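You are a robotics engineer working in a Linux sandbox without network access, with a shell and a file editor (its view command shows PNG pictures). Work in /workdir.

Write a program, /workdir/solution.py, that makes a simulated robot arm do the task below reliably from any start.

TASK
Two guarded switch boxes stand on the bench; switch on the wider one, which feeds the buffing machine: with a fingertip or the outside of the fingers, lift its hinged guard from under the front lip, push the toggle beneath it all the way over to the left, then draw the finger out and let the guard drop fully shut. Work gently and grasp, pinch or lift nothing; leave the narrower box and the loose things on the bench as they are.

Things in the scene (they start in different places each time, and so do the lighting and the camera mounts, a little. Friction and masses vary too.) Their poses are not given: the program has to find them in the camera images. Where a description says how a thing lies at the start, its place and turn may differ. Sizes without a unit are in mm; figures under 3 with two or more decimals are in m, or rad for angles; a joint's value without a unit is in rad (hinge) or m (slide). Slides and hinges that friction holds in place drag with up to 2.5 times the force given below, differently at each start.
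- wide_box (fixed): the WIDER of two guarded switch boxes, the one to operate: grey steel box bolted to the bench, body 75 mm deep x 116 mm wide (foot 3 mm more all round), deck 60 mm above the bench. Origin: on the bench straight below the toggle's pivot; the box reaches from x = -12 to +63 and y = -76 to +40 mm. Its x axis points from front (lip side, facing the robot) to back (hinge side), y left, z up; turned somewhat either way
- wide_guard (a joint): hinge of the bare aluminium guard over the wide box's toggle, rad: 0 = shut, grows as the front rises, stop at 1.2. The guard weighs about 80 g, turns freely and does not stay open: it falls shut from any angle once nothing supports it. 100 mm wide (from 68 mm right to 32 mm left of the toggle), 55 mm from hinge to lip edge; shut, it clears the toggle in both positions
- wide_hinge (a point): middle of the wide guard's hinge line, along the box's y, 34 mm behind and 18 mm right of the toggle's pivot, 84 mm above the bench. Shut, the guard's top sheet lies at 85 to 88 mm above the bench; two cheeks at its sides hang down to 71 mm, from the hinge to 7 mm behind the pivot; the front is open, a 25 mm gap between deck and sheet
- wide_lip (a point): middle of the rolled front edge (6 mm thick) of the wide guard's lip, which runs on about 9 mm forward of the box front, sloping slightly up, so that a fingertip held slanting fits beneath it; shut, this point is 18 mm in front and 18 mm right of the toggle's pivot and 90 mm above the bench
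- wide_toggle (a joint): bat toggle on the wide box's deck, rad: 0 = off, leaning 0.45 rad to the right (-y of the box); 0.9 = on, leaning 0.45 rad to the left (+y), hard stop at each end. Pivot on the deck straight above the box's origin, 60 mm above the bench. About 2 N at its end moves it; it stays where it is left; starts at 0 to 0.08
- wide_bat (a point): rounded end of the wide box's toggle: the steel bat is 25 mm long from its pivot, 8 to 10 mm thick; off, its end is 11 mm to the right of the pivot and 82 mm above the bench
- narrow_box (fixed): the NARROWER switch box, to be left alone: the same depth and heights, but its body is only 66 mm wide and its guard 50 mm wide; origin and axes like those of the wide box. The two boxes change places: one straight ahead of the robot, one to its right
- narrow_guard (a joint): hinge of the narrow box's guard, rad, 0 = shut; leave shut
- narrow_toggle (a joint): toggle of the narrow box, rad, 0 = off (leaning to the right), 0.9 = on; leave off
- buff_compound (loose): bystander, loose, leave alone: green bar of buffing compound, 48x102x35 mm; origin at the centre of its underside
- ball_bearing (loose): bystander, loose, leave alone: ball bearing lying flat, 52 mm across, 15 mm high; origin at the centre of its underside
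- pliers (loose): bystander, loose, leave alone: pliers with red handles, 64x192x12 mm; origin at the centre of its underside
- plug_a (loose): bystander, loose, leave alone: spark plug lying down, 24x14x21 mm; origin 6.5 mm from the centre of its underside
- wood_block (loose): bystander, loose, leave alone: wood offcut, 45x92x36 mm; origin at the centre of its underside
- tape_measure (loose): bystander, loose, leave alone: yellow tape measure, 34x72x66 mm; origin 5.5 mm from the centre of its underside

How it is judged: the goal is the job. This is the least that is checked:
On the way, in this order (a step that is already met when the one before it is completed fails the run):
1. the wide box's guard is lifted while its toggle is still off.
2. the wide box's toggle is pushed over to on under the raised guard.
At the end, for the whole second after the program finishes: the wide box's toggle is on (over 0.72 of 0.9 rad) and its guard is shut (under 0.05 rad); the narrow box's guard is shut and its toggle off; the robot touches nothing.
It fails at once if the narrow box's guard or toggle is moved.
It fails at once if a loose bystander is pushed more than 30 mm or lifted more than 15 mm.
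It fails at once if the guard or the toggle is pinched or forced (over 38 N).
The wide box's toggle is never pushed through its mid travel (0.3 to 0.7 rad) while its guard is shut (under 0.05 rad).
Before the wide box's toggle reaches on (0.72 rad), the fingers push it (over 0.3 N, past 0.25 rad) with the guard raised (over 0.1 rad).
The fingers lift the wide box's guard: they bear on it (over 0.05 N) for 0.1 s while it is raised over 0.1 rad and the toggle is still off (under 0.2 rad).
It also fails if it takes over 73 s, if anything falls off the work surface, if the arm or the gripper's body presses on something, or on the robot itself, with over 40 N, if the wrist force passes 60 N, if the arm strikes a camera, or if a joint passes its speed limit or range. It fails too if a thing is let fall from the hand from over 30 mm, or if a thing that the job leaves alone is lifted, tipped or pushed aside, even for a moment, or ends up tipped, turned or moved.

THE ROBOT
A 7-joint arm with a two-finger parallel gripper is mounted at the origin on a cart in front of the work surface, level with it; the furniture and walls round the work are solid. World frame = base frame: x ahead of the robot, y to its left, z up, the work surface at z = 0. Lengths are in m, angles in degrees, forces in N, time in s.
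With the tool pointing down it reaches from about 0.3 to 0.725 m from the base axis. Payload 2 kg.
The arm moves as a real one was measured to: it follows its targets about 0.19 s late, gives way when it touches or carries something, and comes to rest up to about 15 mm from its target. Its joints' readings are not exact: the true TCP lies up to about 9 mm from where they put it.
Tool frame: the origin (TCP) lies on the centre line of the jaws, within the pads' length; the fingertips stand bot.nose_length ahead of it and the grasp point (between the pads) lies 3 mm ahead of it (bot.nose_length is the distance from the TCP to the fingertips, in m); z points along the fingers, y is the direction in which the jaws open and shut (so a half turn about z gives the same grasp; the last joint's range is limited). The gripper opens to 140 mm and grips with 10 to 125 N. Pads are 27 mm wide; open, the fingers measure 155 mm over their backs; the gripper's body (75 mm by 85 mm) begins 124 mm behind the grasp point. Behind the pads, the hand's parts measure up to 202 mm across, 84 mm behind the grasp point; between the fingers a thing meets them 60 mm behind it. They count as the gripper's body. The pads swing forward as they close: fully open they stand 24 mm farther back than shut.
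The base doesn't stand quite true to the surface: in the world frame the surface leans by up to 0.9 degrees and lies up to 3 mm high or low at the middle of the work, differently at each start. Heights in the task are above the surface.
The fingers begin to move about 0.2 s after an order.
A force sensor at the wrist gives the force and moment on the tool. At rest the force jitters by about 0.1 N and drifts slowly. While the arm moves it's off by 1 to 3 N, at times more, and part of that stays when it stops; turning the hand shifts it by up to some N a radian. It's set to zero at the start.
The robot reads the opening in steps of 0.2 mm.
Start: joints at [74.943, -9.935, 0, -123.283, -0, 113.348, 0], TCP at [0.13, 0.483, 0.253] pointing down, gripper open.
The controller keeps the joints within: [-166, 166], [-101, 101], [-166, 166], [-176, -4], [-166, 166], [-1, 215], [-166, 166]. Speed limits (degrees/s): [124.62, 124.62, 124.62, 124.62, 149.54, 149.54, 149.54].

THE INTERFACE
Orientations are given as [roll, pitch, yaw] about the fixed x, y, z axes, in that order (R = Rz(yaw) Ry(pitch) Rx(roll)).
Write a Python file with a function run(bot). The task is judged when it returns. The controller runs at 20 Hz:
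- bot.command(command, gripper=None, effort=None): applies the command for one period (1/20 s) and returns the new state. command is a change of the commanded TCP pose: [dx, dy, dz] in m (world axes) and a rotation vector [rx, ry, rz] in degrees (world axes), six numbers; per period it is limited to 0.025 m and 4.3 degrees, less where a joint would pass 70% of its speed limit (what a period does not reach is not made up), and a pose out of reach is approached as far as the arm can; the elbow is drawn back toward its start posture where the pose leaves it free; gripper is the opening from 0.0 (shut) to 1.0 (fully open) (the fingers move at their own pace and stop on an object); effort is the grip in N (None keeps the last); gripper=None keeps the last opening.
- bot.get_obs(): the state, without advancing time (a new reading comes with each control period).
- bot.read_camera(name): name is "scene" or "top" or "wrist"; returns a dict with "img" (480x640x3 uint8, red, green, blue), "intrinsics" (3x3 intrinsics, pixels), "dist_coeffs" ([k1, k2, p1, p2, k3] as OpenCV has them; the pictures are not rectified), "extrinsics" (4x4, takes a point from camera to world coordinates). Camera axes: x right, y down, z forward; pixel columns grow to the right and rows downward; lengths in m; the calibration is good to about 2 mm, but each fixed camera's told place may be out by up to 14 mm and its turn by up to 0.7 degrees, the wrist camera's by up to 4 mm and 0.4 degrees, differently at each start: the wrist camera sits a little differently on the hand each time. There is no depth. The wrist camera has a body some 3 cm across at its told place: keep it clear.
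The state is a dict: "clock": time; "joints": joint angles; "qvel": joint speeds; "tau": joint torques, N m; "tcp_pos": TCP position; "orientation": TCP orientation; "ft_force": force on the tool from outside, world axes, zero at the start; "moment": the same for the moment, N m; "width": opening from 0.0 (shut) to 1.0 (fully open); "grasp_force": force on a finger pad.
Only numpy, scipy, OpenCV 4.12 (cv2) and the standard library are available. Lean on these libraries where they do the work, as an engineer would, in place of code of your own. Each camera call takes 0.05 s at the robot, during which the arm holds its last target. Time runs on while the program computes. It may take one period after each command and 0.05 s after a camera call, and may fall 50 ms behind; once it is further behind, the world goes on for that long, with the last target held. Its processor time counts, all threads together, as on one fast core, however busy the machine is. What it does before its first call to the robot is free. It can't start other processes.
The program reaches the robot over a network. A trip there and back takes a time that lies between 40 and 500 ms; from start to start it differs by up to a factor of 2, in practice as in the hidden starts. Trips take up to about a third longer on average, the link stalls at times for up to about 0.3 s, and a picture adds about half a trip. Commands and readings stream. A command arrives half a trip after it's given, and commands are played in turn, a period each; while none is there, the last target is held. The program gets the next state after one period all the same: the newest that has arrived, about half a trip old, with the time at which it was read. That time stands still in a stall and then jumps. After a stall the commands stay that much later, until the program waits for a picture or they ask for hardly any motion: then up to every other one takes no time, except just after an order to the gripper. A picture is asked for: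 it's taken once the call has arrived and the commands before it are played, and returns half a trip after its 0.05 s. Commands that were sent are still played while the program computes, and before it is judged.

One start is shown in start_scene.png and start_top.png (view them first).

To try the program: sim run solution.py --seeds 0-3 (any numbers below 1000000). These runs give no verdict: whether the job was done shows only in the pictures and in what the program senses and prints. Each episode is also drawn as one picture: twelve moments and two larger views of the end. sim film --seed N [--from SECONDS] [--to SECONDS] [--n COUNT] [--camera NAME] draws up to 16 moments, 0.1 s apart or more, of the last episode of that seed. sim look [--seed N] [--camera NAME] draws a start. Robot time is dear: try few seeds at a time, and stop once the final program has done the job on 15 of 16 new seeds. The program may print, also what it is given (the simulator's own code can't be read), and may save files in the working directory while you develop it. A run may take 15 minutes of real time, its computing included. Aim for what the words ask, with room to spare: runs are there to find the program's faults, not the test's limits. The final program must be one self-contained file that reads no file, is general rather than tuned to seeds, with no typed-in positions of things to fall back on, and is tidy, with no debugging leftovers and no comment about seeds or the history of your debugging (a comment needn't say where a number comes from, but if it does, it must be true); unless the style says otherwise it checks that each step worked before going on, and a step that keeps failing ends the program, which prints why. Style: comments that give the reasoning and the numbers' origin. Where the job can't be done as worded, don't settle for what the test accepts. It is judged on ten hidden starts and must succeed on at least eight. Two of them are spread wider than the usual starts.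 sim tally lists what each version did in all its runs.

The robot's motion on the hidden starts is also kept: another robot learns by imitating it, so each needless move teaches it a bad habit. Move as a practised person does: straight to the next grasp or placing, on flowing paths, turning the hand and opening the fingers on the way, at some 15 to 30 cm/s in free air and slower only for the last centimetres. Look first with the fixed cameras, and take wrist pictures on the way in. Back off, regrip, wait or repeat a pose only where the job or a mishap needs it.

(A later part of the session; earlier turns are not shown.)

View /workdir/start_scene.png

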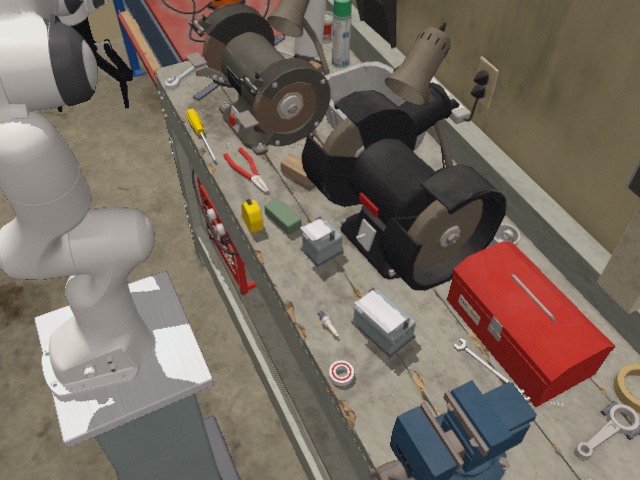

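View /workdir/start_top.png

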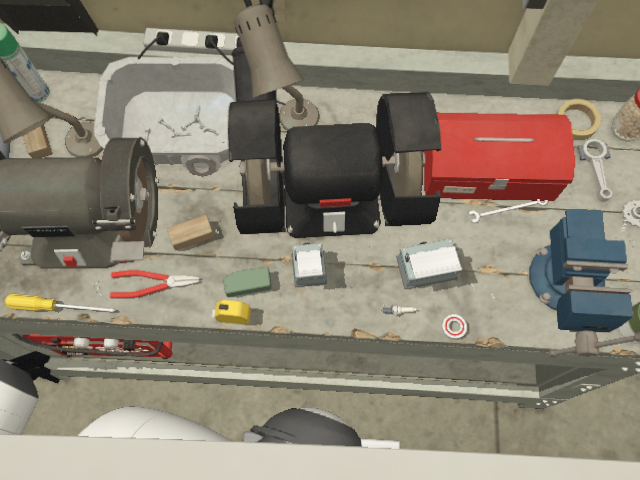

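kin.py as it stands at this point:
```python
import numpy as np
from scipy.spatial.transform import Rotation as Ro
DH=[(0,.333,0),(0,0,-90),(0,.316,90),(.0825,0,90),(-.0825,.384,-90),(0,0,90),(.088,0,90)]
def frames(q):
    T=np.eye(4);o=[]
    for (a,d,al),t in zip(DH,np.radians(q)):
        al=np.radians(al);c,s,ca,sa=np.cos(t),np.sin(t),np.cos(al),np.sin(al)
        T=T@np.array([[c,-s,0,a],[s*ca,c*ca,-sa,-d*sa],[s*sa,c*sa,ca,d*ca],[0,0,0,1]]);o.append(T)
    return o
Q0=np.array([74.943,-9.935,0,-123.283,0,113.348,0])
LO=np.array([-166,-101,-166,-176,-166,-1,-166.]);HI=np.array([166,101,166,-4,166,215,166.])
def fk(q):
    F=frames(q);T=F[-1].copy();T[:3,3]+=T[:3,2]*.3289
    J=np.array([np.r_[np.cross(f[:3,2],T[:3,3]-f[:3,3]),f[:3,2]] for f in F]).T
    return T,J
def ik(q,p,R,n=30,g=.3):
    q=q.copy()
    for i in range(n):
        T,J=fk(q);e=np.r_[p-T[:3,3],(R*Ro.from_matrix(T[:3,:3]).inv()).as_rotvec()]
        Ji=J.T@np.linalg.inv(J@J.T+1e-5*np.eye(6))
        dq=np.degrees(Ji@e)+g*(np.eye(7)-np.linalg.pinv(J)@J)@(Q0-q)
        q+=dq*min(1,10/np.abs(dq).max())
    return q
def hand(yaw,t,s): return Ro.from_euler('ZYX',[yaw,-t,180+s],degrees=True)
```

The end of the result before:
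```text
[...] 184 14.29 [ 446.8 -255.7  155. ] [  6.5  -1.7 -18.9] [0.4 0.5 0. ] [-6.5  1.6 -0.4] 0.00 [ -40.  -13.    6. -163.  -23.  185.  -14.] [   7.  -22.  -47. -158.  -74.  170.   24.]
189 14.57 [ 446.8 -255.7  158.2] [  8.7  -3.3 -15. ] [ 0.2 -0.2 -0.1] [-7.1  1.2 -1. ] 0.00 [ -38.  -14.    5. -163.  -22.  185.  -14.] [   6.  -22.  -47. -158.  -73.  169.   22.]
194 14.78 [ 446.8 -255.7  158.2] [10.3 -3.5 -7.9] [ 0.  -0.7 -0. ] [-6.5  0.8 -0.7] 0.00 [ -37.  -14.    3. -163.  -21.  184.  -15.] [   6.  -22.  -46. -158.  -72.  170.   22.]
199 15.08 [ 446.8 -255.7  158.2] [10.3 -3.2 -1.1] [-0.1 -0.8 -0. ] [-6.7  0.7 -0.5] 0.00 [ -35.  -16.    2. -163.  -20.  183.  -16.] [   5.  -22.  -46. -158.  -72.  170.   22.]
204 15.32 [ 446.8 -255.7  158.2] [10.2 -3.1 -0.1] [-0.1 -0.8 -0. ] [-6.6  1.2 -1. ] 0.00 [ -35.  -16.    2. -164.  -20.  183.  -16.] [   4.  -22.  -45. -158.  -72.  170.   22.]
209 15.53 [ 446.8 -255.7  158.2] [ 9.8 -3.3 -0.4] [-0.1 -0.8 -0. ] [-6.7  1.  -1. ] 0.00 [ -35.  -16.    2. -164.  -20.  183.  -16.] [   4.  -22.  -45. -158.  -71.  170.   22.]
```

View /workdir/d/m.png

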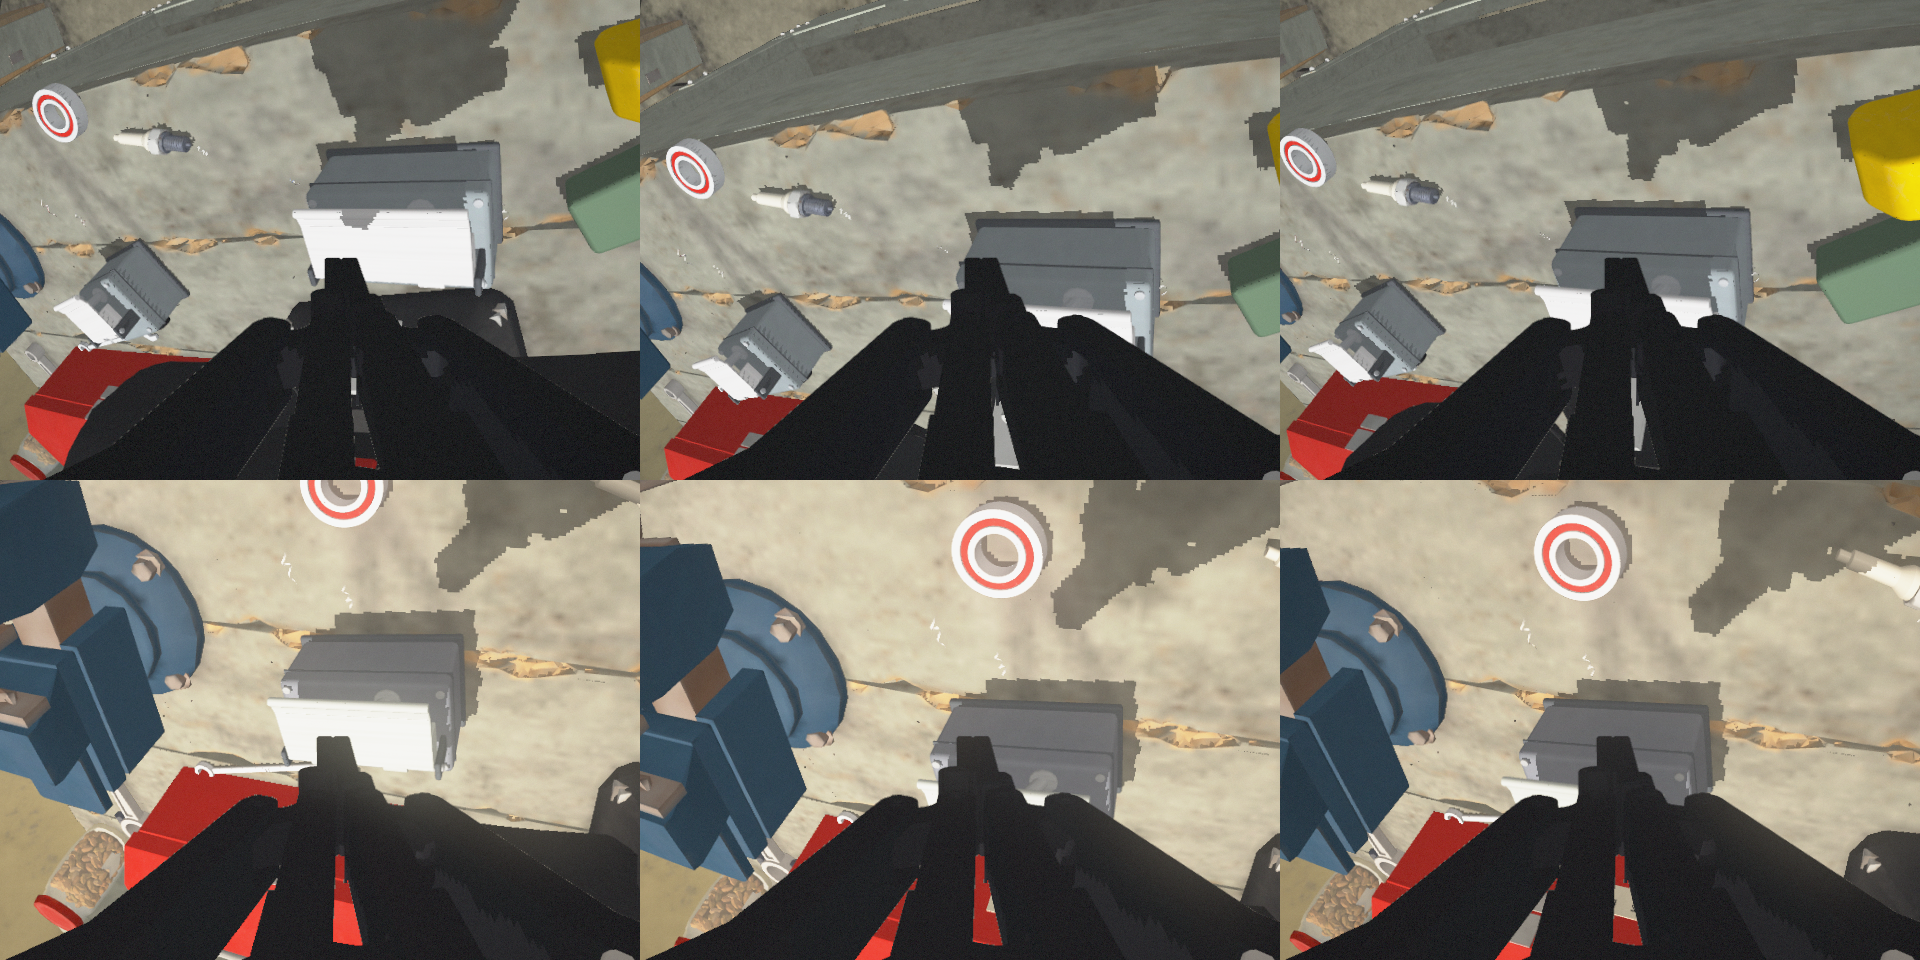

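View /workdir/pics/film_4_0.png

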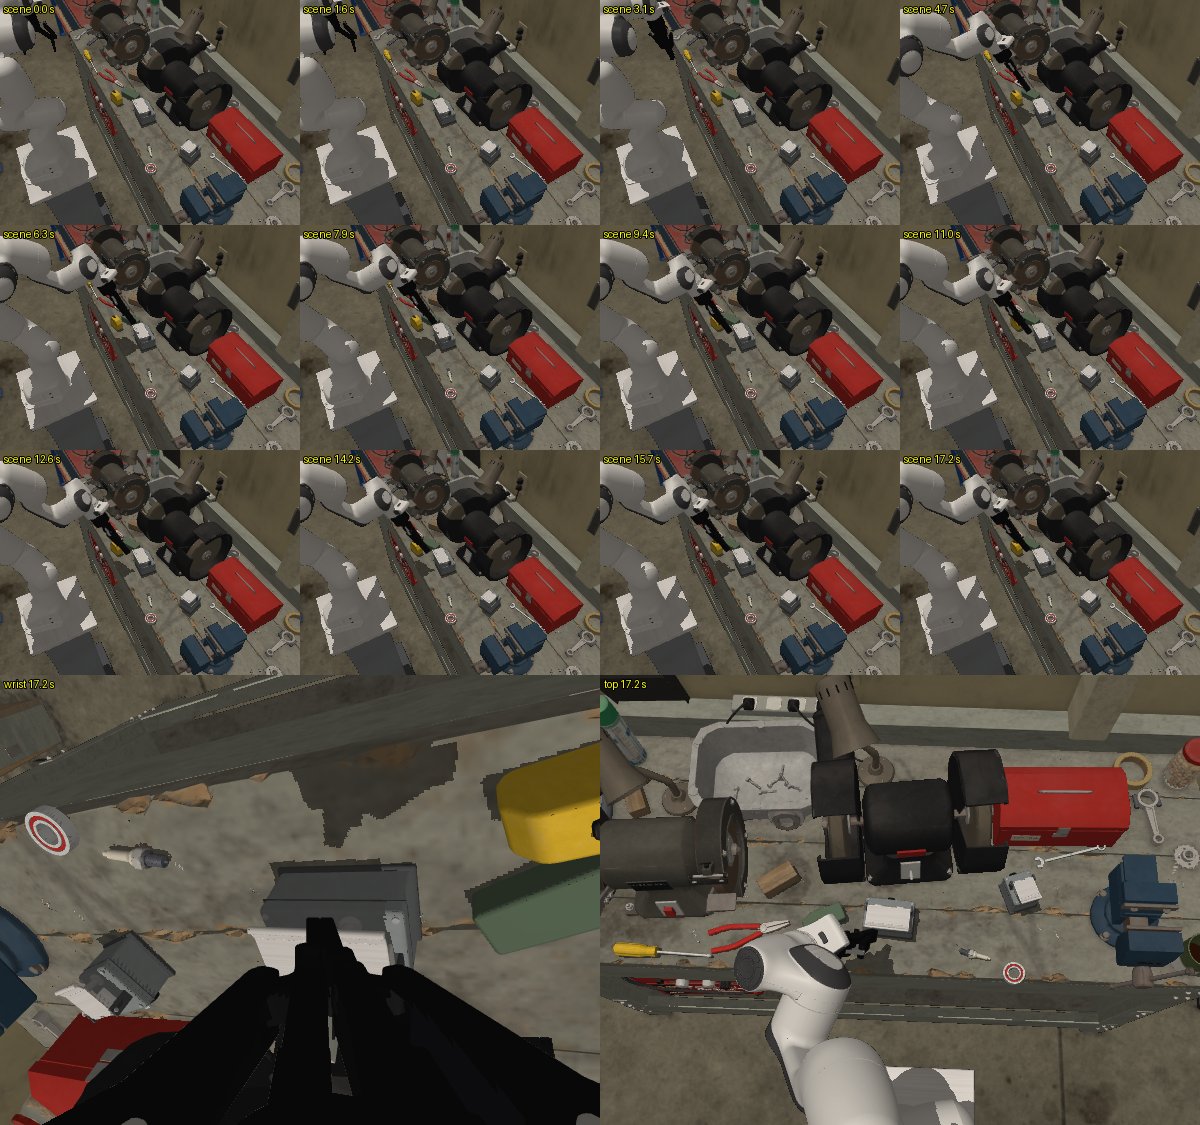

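```bash
cd /workdir; cat > t5.py <<'E'
import pickle,glob,numpy as np
from kin import *
from scipy.optimize import least_squares
np.set_printoptions(linewidth=200,suppress=True,precision=3)
D=[pickle.load(open(f,'rb')) for f in sorted(glob.glob('d/e_*'))]
def sim(d,w):
    q=Q0.copy();out=[]
    for p,R,o in d['L']:
        for it in range(2):
            T,J=fk(q);e=np.r_[p-T[:3,3],(Ro.from_quat(R)*Ro.from_matrix(T[:3,:3]).inv()).as_rotvec()]
            Ji=np.linalg.pinv(J);q=q+np.degrees(Ji@e)+(it==0)*(np.eye(7)-Ji@J)@(w*(Q0-q))
        out.append(q)
    return np.array(out)
def res(w):
    r=[]
    for d in D:
        s=sim(d,w)
        for i in (30,40,50,60): r.append(.3*(s[i-11]-d['L'][i][2]['joints']))
        for i in (72,80,89,120,129,169,209): r.append(s[i-5 if i>75 else 69]-d['L'][i][2]['joints'])
    return np.concatenate(r)
s=least_squares(res,np.full(7,.01),x_scale=.01,max_nfev=15);print(s.x,s.fun.std());print(s.fun.reshape(-1,7).round(1))
cv=__import__('cv2')
ims=[cv.resize([p for p in d['pics'] if p[0]=='wrist'][1][1]['img'][110:350,240:560,::-1],None,fx=3,fy=3,interpolation=cv.INTER_CUBIC) for d in D]
ims2=[cv.resize([p for p in d['pics'] if p[0]=='wrist'][2][1]['img'][110:350,240:560,::-1],None,fx=3,fy=3,interpolation=cv.INTER_CUBIC) for d in D]
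cv.imwrite('d/m.png',np.vstack([np.hstack(ims),np.hstack(ims2)]))
E
python3 t5.py
```

View /workdir/d/m.png

```text
[ 0.001 -0.327  0.072 -0.292 -0.009  0.099  0.024] 0.9165249948184722
[[-0.2 -0.6  0.1 -0.8 -0.5  0.6  0.7]
 [-0.2 -0.7  0.2 -0.8 -0.4  0.6  0.7]
 [-0.2 -0.7  0.1 -0.8 -0.5  0.5  0.7]
 [-0.5 -0.7  0.2 -0.9 -0.7  0.5  1. ]
 [ 0.1 -1.7 -0.3 -1.7 -1.6  1.2  1.5]
 [-0.6 -1.7  0.4 -1.7 -1.2  1.4  1.2]
 [-0.4 -1.7  0.3 -1.7 -0.7  1.3  0.8]
 [-0.3 -1.9  0.1 -1.7 -1.5  1.3  1.4]
 [-0.8 -1.7  0.6 -1.7 -1.1  1.5  1.1]
 [ 1.2  0.5 -0.3  0.4  0.8 -0.8  1. ]
 [ 0.6 -1.3  0.3 -0.2  1.6 -1.7 -1.4]
 [-0.  -0.3  0.3 -0.4 -0.1  0.3  0.3]
 [-0.1 -0.7  0.5 -0.7 -0.2  0.3  0.5]
 [-0.4 -0.8  0.4 -0.9 -0.3  0.4  0.5]
 [-0.  -0.7  0.  -0.7 -0.5  0.2  0.6]
 [ 1.2 -0.2 -1.9 -0.7 -1.6  1.2  0.5]
 [-0.7 -0.   0.1 -1.   0.6  1.6 -1.2]
 [-0.5 -0.  -0.1 -1.   0.6  1.6 -1.3]
 [-0.7  0.3 -0.1 -0.8 -0.5  1.7 -0.3]
 [-0.3 -0.  -0.6 -0.9 -0.9  1.6 -0.1]
 [-0.5 -1.5  0.2 -1.6 -0.   0.9  0.5]
 [ 1.3 -2.  -1.3 -1.2  0.6 -1.7 -1. ]]
```

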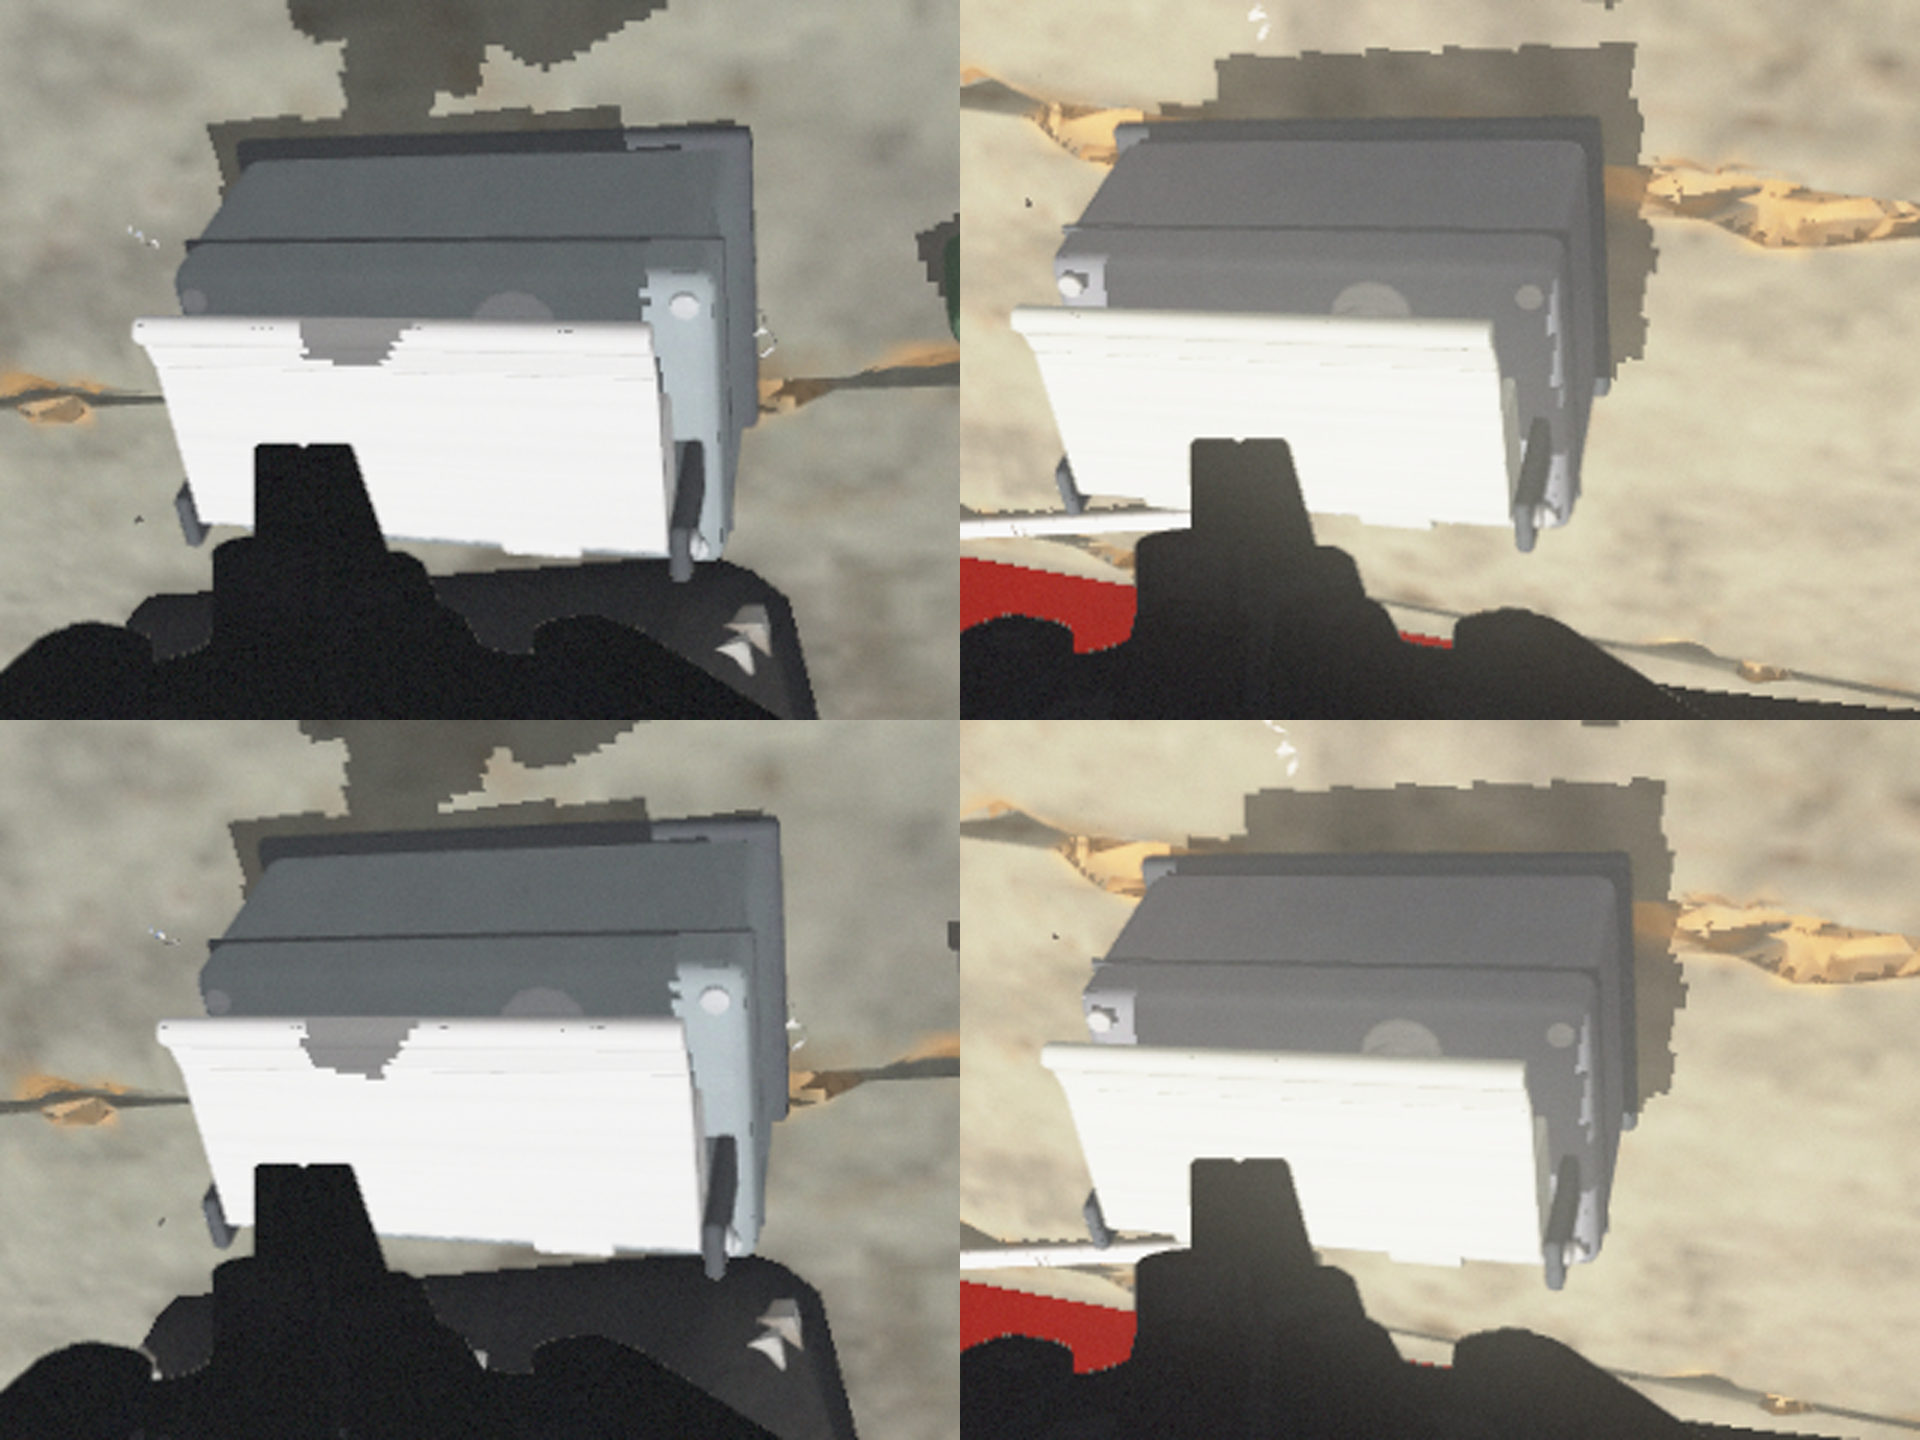

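```bash
cd /workdir; sed -i '/^s=least_squares/,$d' t5.py; cat >> t5.py <<'E'
for m in ([0,1,1,1,1,1,1],[0,1,1,1,1,1,0],[0,0,1,0,0,0,0],[0,0,1,0,1,0,0],[0,1,1,1,0,0,0],[1]*7):
    m=np.array(m);s=least_squares(lambda k:res(k*m),[.02],x_scale=.01,max_nfev=8);print(m,s.x,s.fun.std())
E
python3 t5.py
```

```text
[0 1 1 1 1 1 1] [0.019] 3.8946629436527185
[0 1 1 1 1 1 0] [0.025] 1.244198474979639
[0 0 1 0 0 0 0] [0.063] 2.8768269443690144
[0 0 1 0 1 0 0] [0.02] 1.5644948506901122
[0 1 1 1 0 0 0] [0.072] 4.28391517325843
[1 1 1 1 1 1 1] [0.032] 13.887105002741677
```

```bash
cd /workdir; cat > t6.py <<'E'
from kin import *
from scipy.spatial.transform import Slerp
from multiprocessing import Pool
import itertools
W=np.array([0,1,1,1,1,1,0])*.025
def sim(a):
    (x,y,yaw),(t,s)=a
    B=Ro.from_euler('z',yaw,degrees=True);R=hand(yaw,t,s);O=np.array([x,y,0])
    P=lambda *v:O+B.apply(np.array(v)/1000)-R.apply([0,0,.022])
    T,_=fk(Q0);p0=T[:3,3];S=Slerp([0,1],Ro.concatenate([Ro.from_matrix(T[:3,:3]),R]));p=P(-30,-25,150)
    path=[]
    for u in np.linspace(0,1,30):
        u=u*u*(3-2*u);q=p0+(p-p0)*u;a0,a1=np.arctan2(p0[1],p0[0]),np.arctan2(p[1],p[0]);r=np.hypot(*p0[:2])*(1-u)+np.hypot(*p[:2])*u;a=a0+(a1-a0)*u;q[:2]=r*np.cos(a),r*np.sin(a);path.append((q,S(u)))
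    K=[p,P(-42,-40,80),P(4,-40,75),P(4,0,75),P(-42,-15,80),P(-50,-15,120)]
    for a,b in zip(K,K[1:]): path+=[(a+(b-a)*u,R) for u in np.linspace(0,1,15)]
    q=Q0.copy();Q=[]
    for p,Rr in path:
        for it in range(2):
            T,J=fk(q);e=np.r_[p-T[:3,3],(Rr*Ro.from_matrix(T[:3,:3]).inv()).as_rotvec()]
            Ji=np.linalg.pinv(J);q=q+np.degrees(Ji@e)+(it==0)*(np.eye(7)-Ji@J)@(2*W*(Q0-q))
        Q.append(q)
    Q=np.array(Q);return np.minimum(Q-LO,HI-Q).min(),np.abs(np.diff(Q[30:],axis=0)).max()*10
pl=[(x,y,w) for x,y in((.43,0),(.46,0),(.44,.12),(.46,-.1),(.50,0),(.46,-.25),(.56,-.3)) for w in(-30,-15,0,15,30)]
ts=[(20,0),(25,0),(30,0),(25,20),(25,30),(25,-20),(25,-30),(30,-20),(30,-30),(20,-25)]
r=Pool(4).map(sim,list(itertools.product(pl,ts)))
print(' '*20,*['%9s'%str(t) for t in ts])
for i,p in enumerate(pl): print('%20s'%str(p),*['%5.0f/%3.0f'%v for v in r[i*len(ts):(i+1)*len(ts)]])
E
OMP_NUM_THREADS=1 python3 t6.py
```

```text
                       (20, 0)   (25, 0)   (30, 0)  (25, 20)  (25, 30) (25, -20) (25, -30) (30, -20) (30, -30) (20, -25)
      (0.43, 0, -30)     0/ 13    -3/ 14    -6/ 17   -14/ 19   -15/ 18    15/  8    24/  7    13/  8    23/  7    22/  8
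      (0.43, 0, -15)    -2/ 14    -7/ 17   -11/ 21    -8/ 13    -4/ 16     7/  9    15/  8     4/ 12    12/  9    14/  8
        (0.43, 0, 0)    -2/ 14    -7/ 16   -12/ 19     1/ 14     8/ 16    -0/ 16     6/ 12    -4/ 25     3/ 15     7/ 11
       (0.43, 0, 15)     1/ 12    -4/ 13    -8/ 14    12/ 16    21/ 18    -8/ 39    -3/ 25   -13/ 50    -6/ 29    -1/ 19
       (0.43, 0, 30)     6/ 12     2/ 13    -1/ 14    23/ 16    30/ 16   -10/ 29    -7/ 74   -14/ 23   -17/150    -7/ 49
      (0.46, 0, -30)     6/ 12     2/ 13    -0/ 20    -9/ 16    -9/ 22    20/  8    29/  7    18/  8    27/  6    27/  7
      (0.46, 0, -15)     3/ 13    -1/ 15    -5/ 25    -3/ 14     0/ 15    12/  9    19/  8     9/ 12    17/  9    19/  8
        (0.46, 0, 0)     3/ 13    -2/ 14    -6/ 16     6/ 14    13/ 17     5/ 17    11/ 11     2/ 25     8/ 13    12/ 11
       (0.46, 0, 15)     6/ 11     1/ 12    -3/ 14    16/ 17    25/ 17    -1/ 36     3/ 21    -8/102     1/ 23     5/ 19
       (0.46, 0, 30)    11/ 13     8/ 15     4/ 14    27/ 15    33/ 16    -5/ 40     1/ 40    -9/ 26     0/ 49     0/ 45
   (0.44, 0.12, -30)     9/ 10     7/  9     6/ 12   -11/ 19   -15/ 24    28/  7    39/  6    27/  6    38/  6    35/  7
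   (0.44, 0.12, -15)     5/ 12     1/ 13    -2/ 19   -10/ 17   -10/ 23    19/  7    29/  7    17/  8    27/  6    26/  7
     (0.44, 0.12, 0)     2/ 13    -2/ 15    -6/ 20    -4/ 14    -0/ 15    11/ 10    19/  8     8/ 13    16/  9    18/  8
    (0.44, 0.12, 15)     3/ 13    -2/ 14    -7/ 17     5/ 14    12/ 17     5/ 18    11/ 12     1/ 28     8/ 14    11/ 11
    (0.44, 0.12, 30)     5/ 11     1/ 12    -4/ 15    16/ 17    25/ 15    -3/ 43     3/ 24    -8/ 47    -0/ 27     4/ 21
   (0.46, -0.1, -30)     6/ 13     2/ 16    -2/ 34    -3/ 15    -0/ 15    15/  9    23/  7    13/ 10    21/  8    22/  8
   (0.46, -0.1, -15)     5/ 13     0/ 14    -5/ 17     6/ 14    12/ 15     9/ 14    15/ 10     5/ 19    12/ 12    15/  9
     (0.46, -0.1, 0)     7/ 11     2/ 12    -2/ 14    16/ 17    24/ 21     3/ 29     6/ 17     1/ 42     4/ 19     8/ 16
    (0.46, -0.1, 15)    12/ 14     8/ 15     5/ 15    27/ 19    31/ 22    -3/ 80     3/ 28    -7/ 49     2/ 30     3/ 32
    (0.46, -0.1, 30)    18/ 18    16/ 19    14/ 16    34/ 16    37/ 19    -1/ 16     5/ 82    -4/ 26     4/ 45    -1/ 98
       (0.5, 0, -30)    13/ 10    10/ 12     8/ 21    -2/ 20    -2/ 24    26/  7    36/  6    24/  8    34/  6    33/  7
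       (0.5, 0, -15)    10/ 12     6/ 17     2/ 40     4/ 18     6/ 16    19/  9    26/  7    16/ 11    23/  8    25/  8
         (0.5, 0, 0)    10/ 11     5/ 12     1/ 16    13/ 16    20/ 18    12/ 16    18/ 10     9/ 21    15/ 12    19/ 10
        (0.5, 0, 15)    13/ 13     8/ 14     4/ 20    23/ 19    30/ 15     7/ 33    11/ 18     7/ 45     8/ 19    12/ 17
        (0.5, 0, 30)    18/ 18    15/ 20    11/ 18    33/ 13    36/ 16     2/ 73     9/ 29    -2/ 36     9/ 33     8/ 35
  (0.46, -0.25, -30)    14/ 11     9/ 13     5/ 25    15/ 19    20/ 15    17/ 12    23/  9    14/ 16    20/ 10    24/ 10
  (0.46, -0.25, -15)    17/ 16    12/ 20     7/ 22    26/ 28    29/ 17    12/ 23    15/ 14    11/ 29    13/ 16    17/ 13
    (0.46, -0.25, 0)    22/ 22    18/ 22    14/ 19    33/ 37    35/ 23    10/ 65    13/ 24    13/139    13/ 26    13/ 24
   (0.46, -0.25, 15)    29/ 21    27/ 32    23/ 22    38/ 21    40/ 20     8/ 40    16/ 48     5/ 46    14/ 38    11/ 71
   (0.46, -0.25, 30)    36/ 17    34/ 27    31/ 25    42/ 18    44/ 19    13/ 28     8/ 26    12/ 22     4/ 61    10/ 49
   (0.56, -0.3, -30)    35/ 10    29/ 22    24/ 79    35/ 19    35/ 21    37/ 10    42/  9    34/ 12    39/  9    43/  9
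   (0.56, -0.3, -15)    37/ 11    32/ 21    29/ 45    40/ 17    40/ 19    32/ 15    35/ 11    30/ 23    32/ 14    36/ 10
     (0.56, -0.3, 0)    42/ 12    39/ 14    36/ 24    44/ 17    44/ 18    29/ 11    32/ 21    19/104    33/ 25    33/ 14
    (0.56, -0.3, 15)    48/ 14    44/ 15    40/ 17    47/ 17    47/ 18    29/ 54    30/ 66    23/ 55    19/117    29/ 19
    (0.56, -0.3, 30)    50/ 14    47/ 15    44/ 17    49/ 17    42/ 21    36/ 29    15/ 61    30/ 33    10/ 31    33/ 43
```

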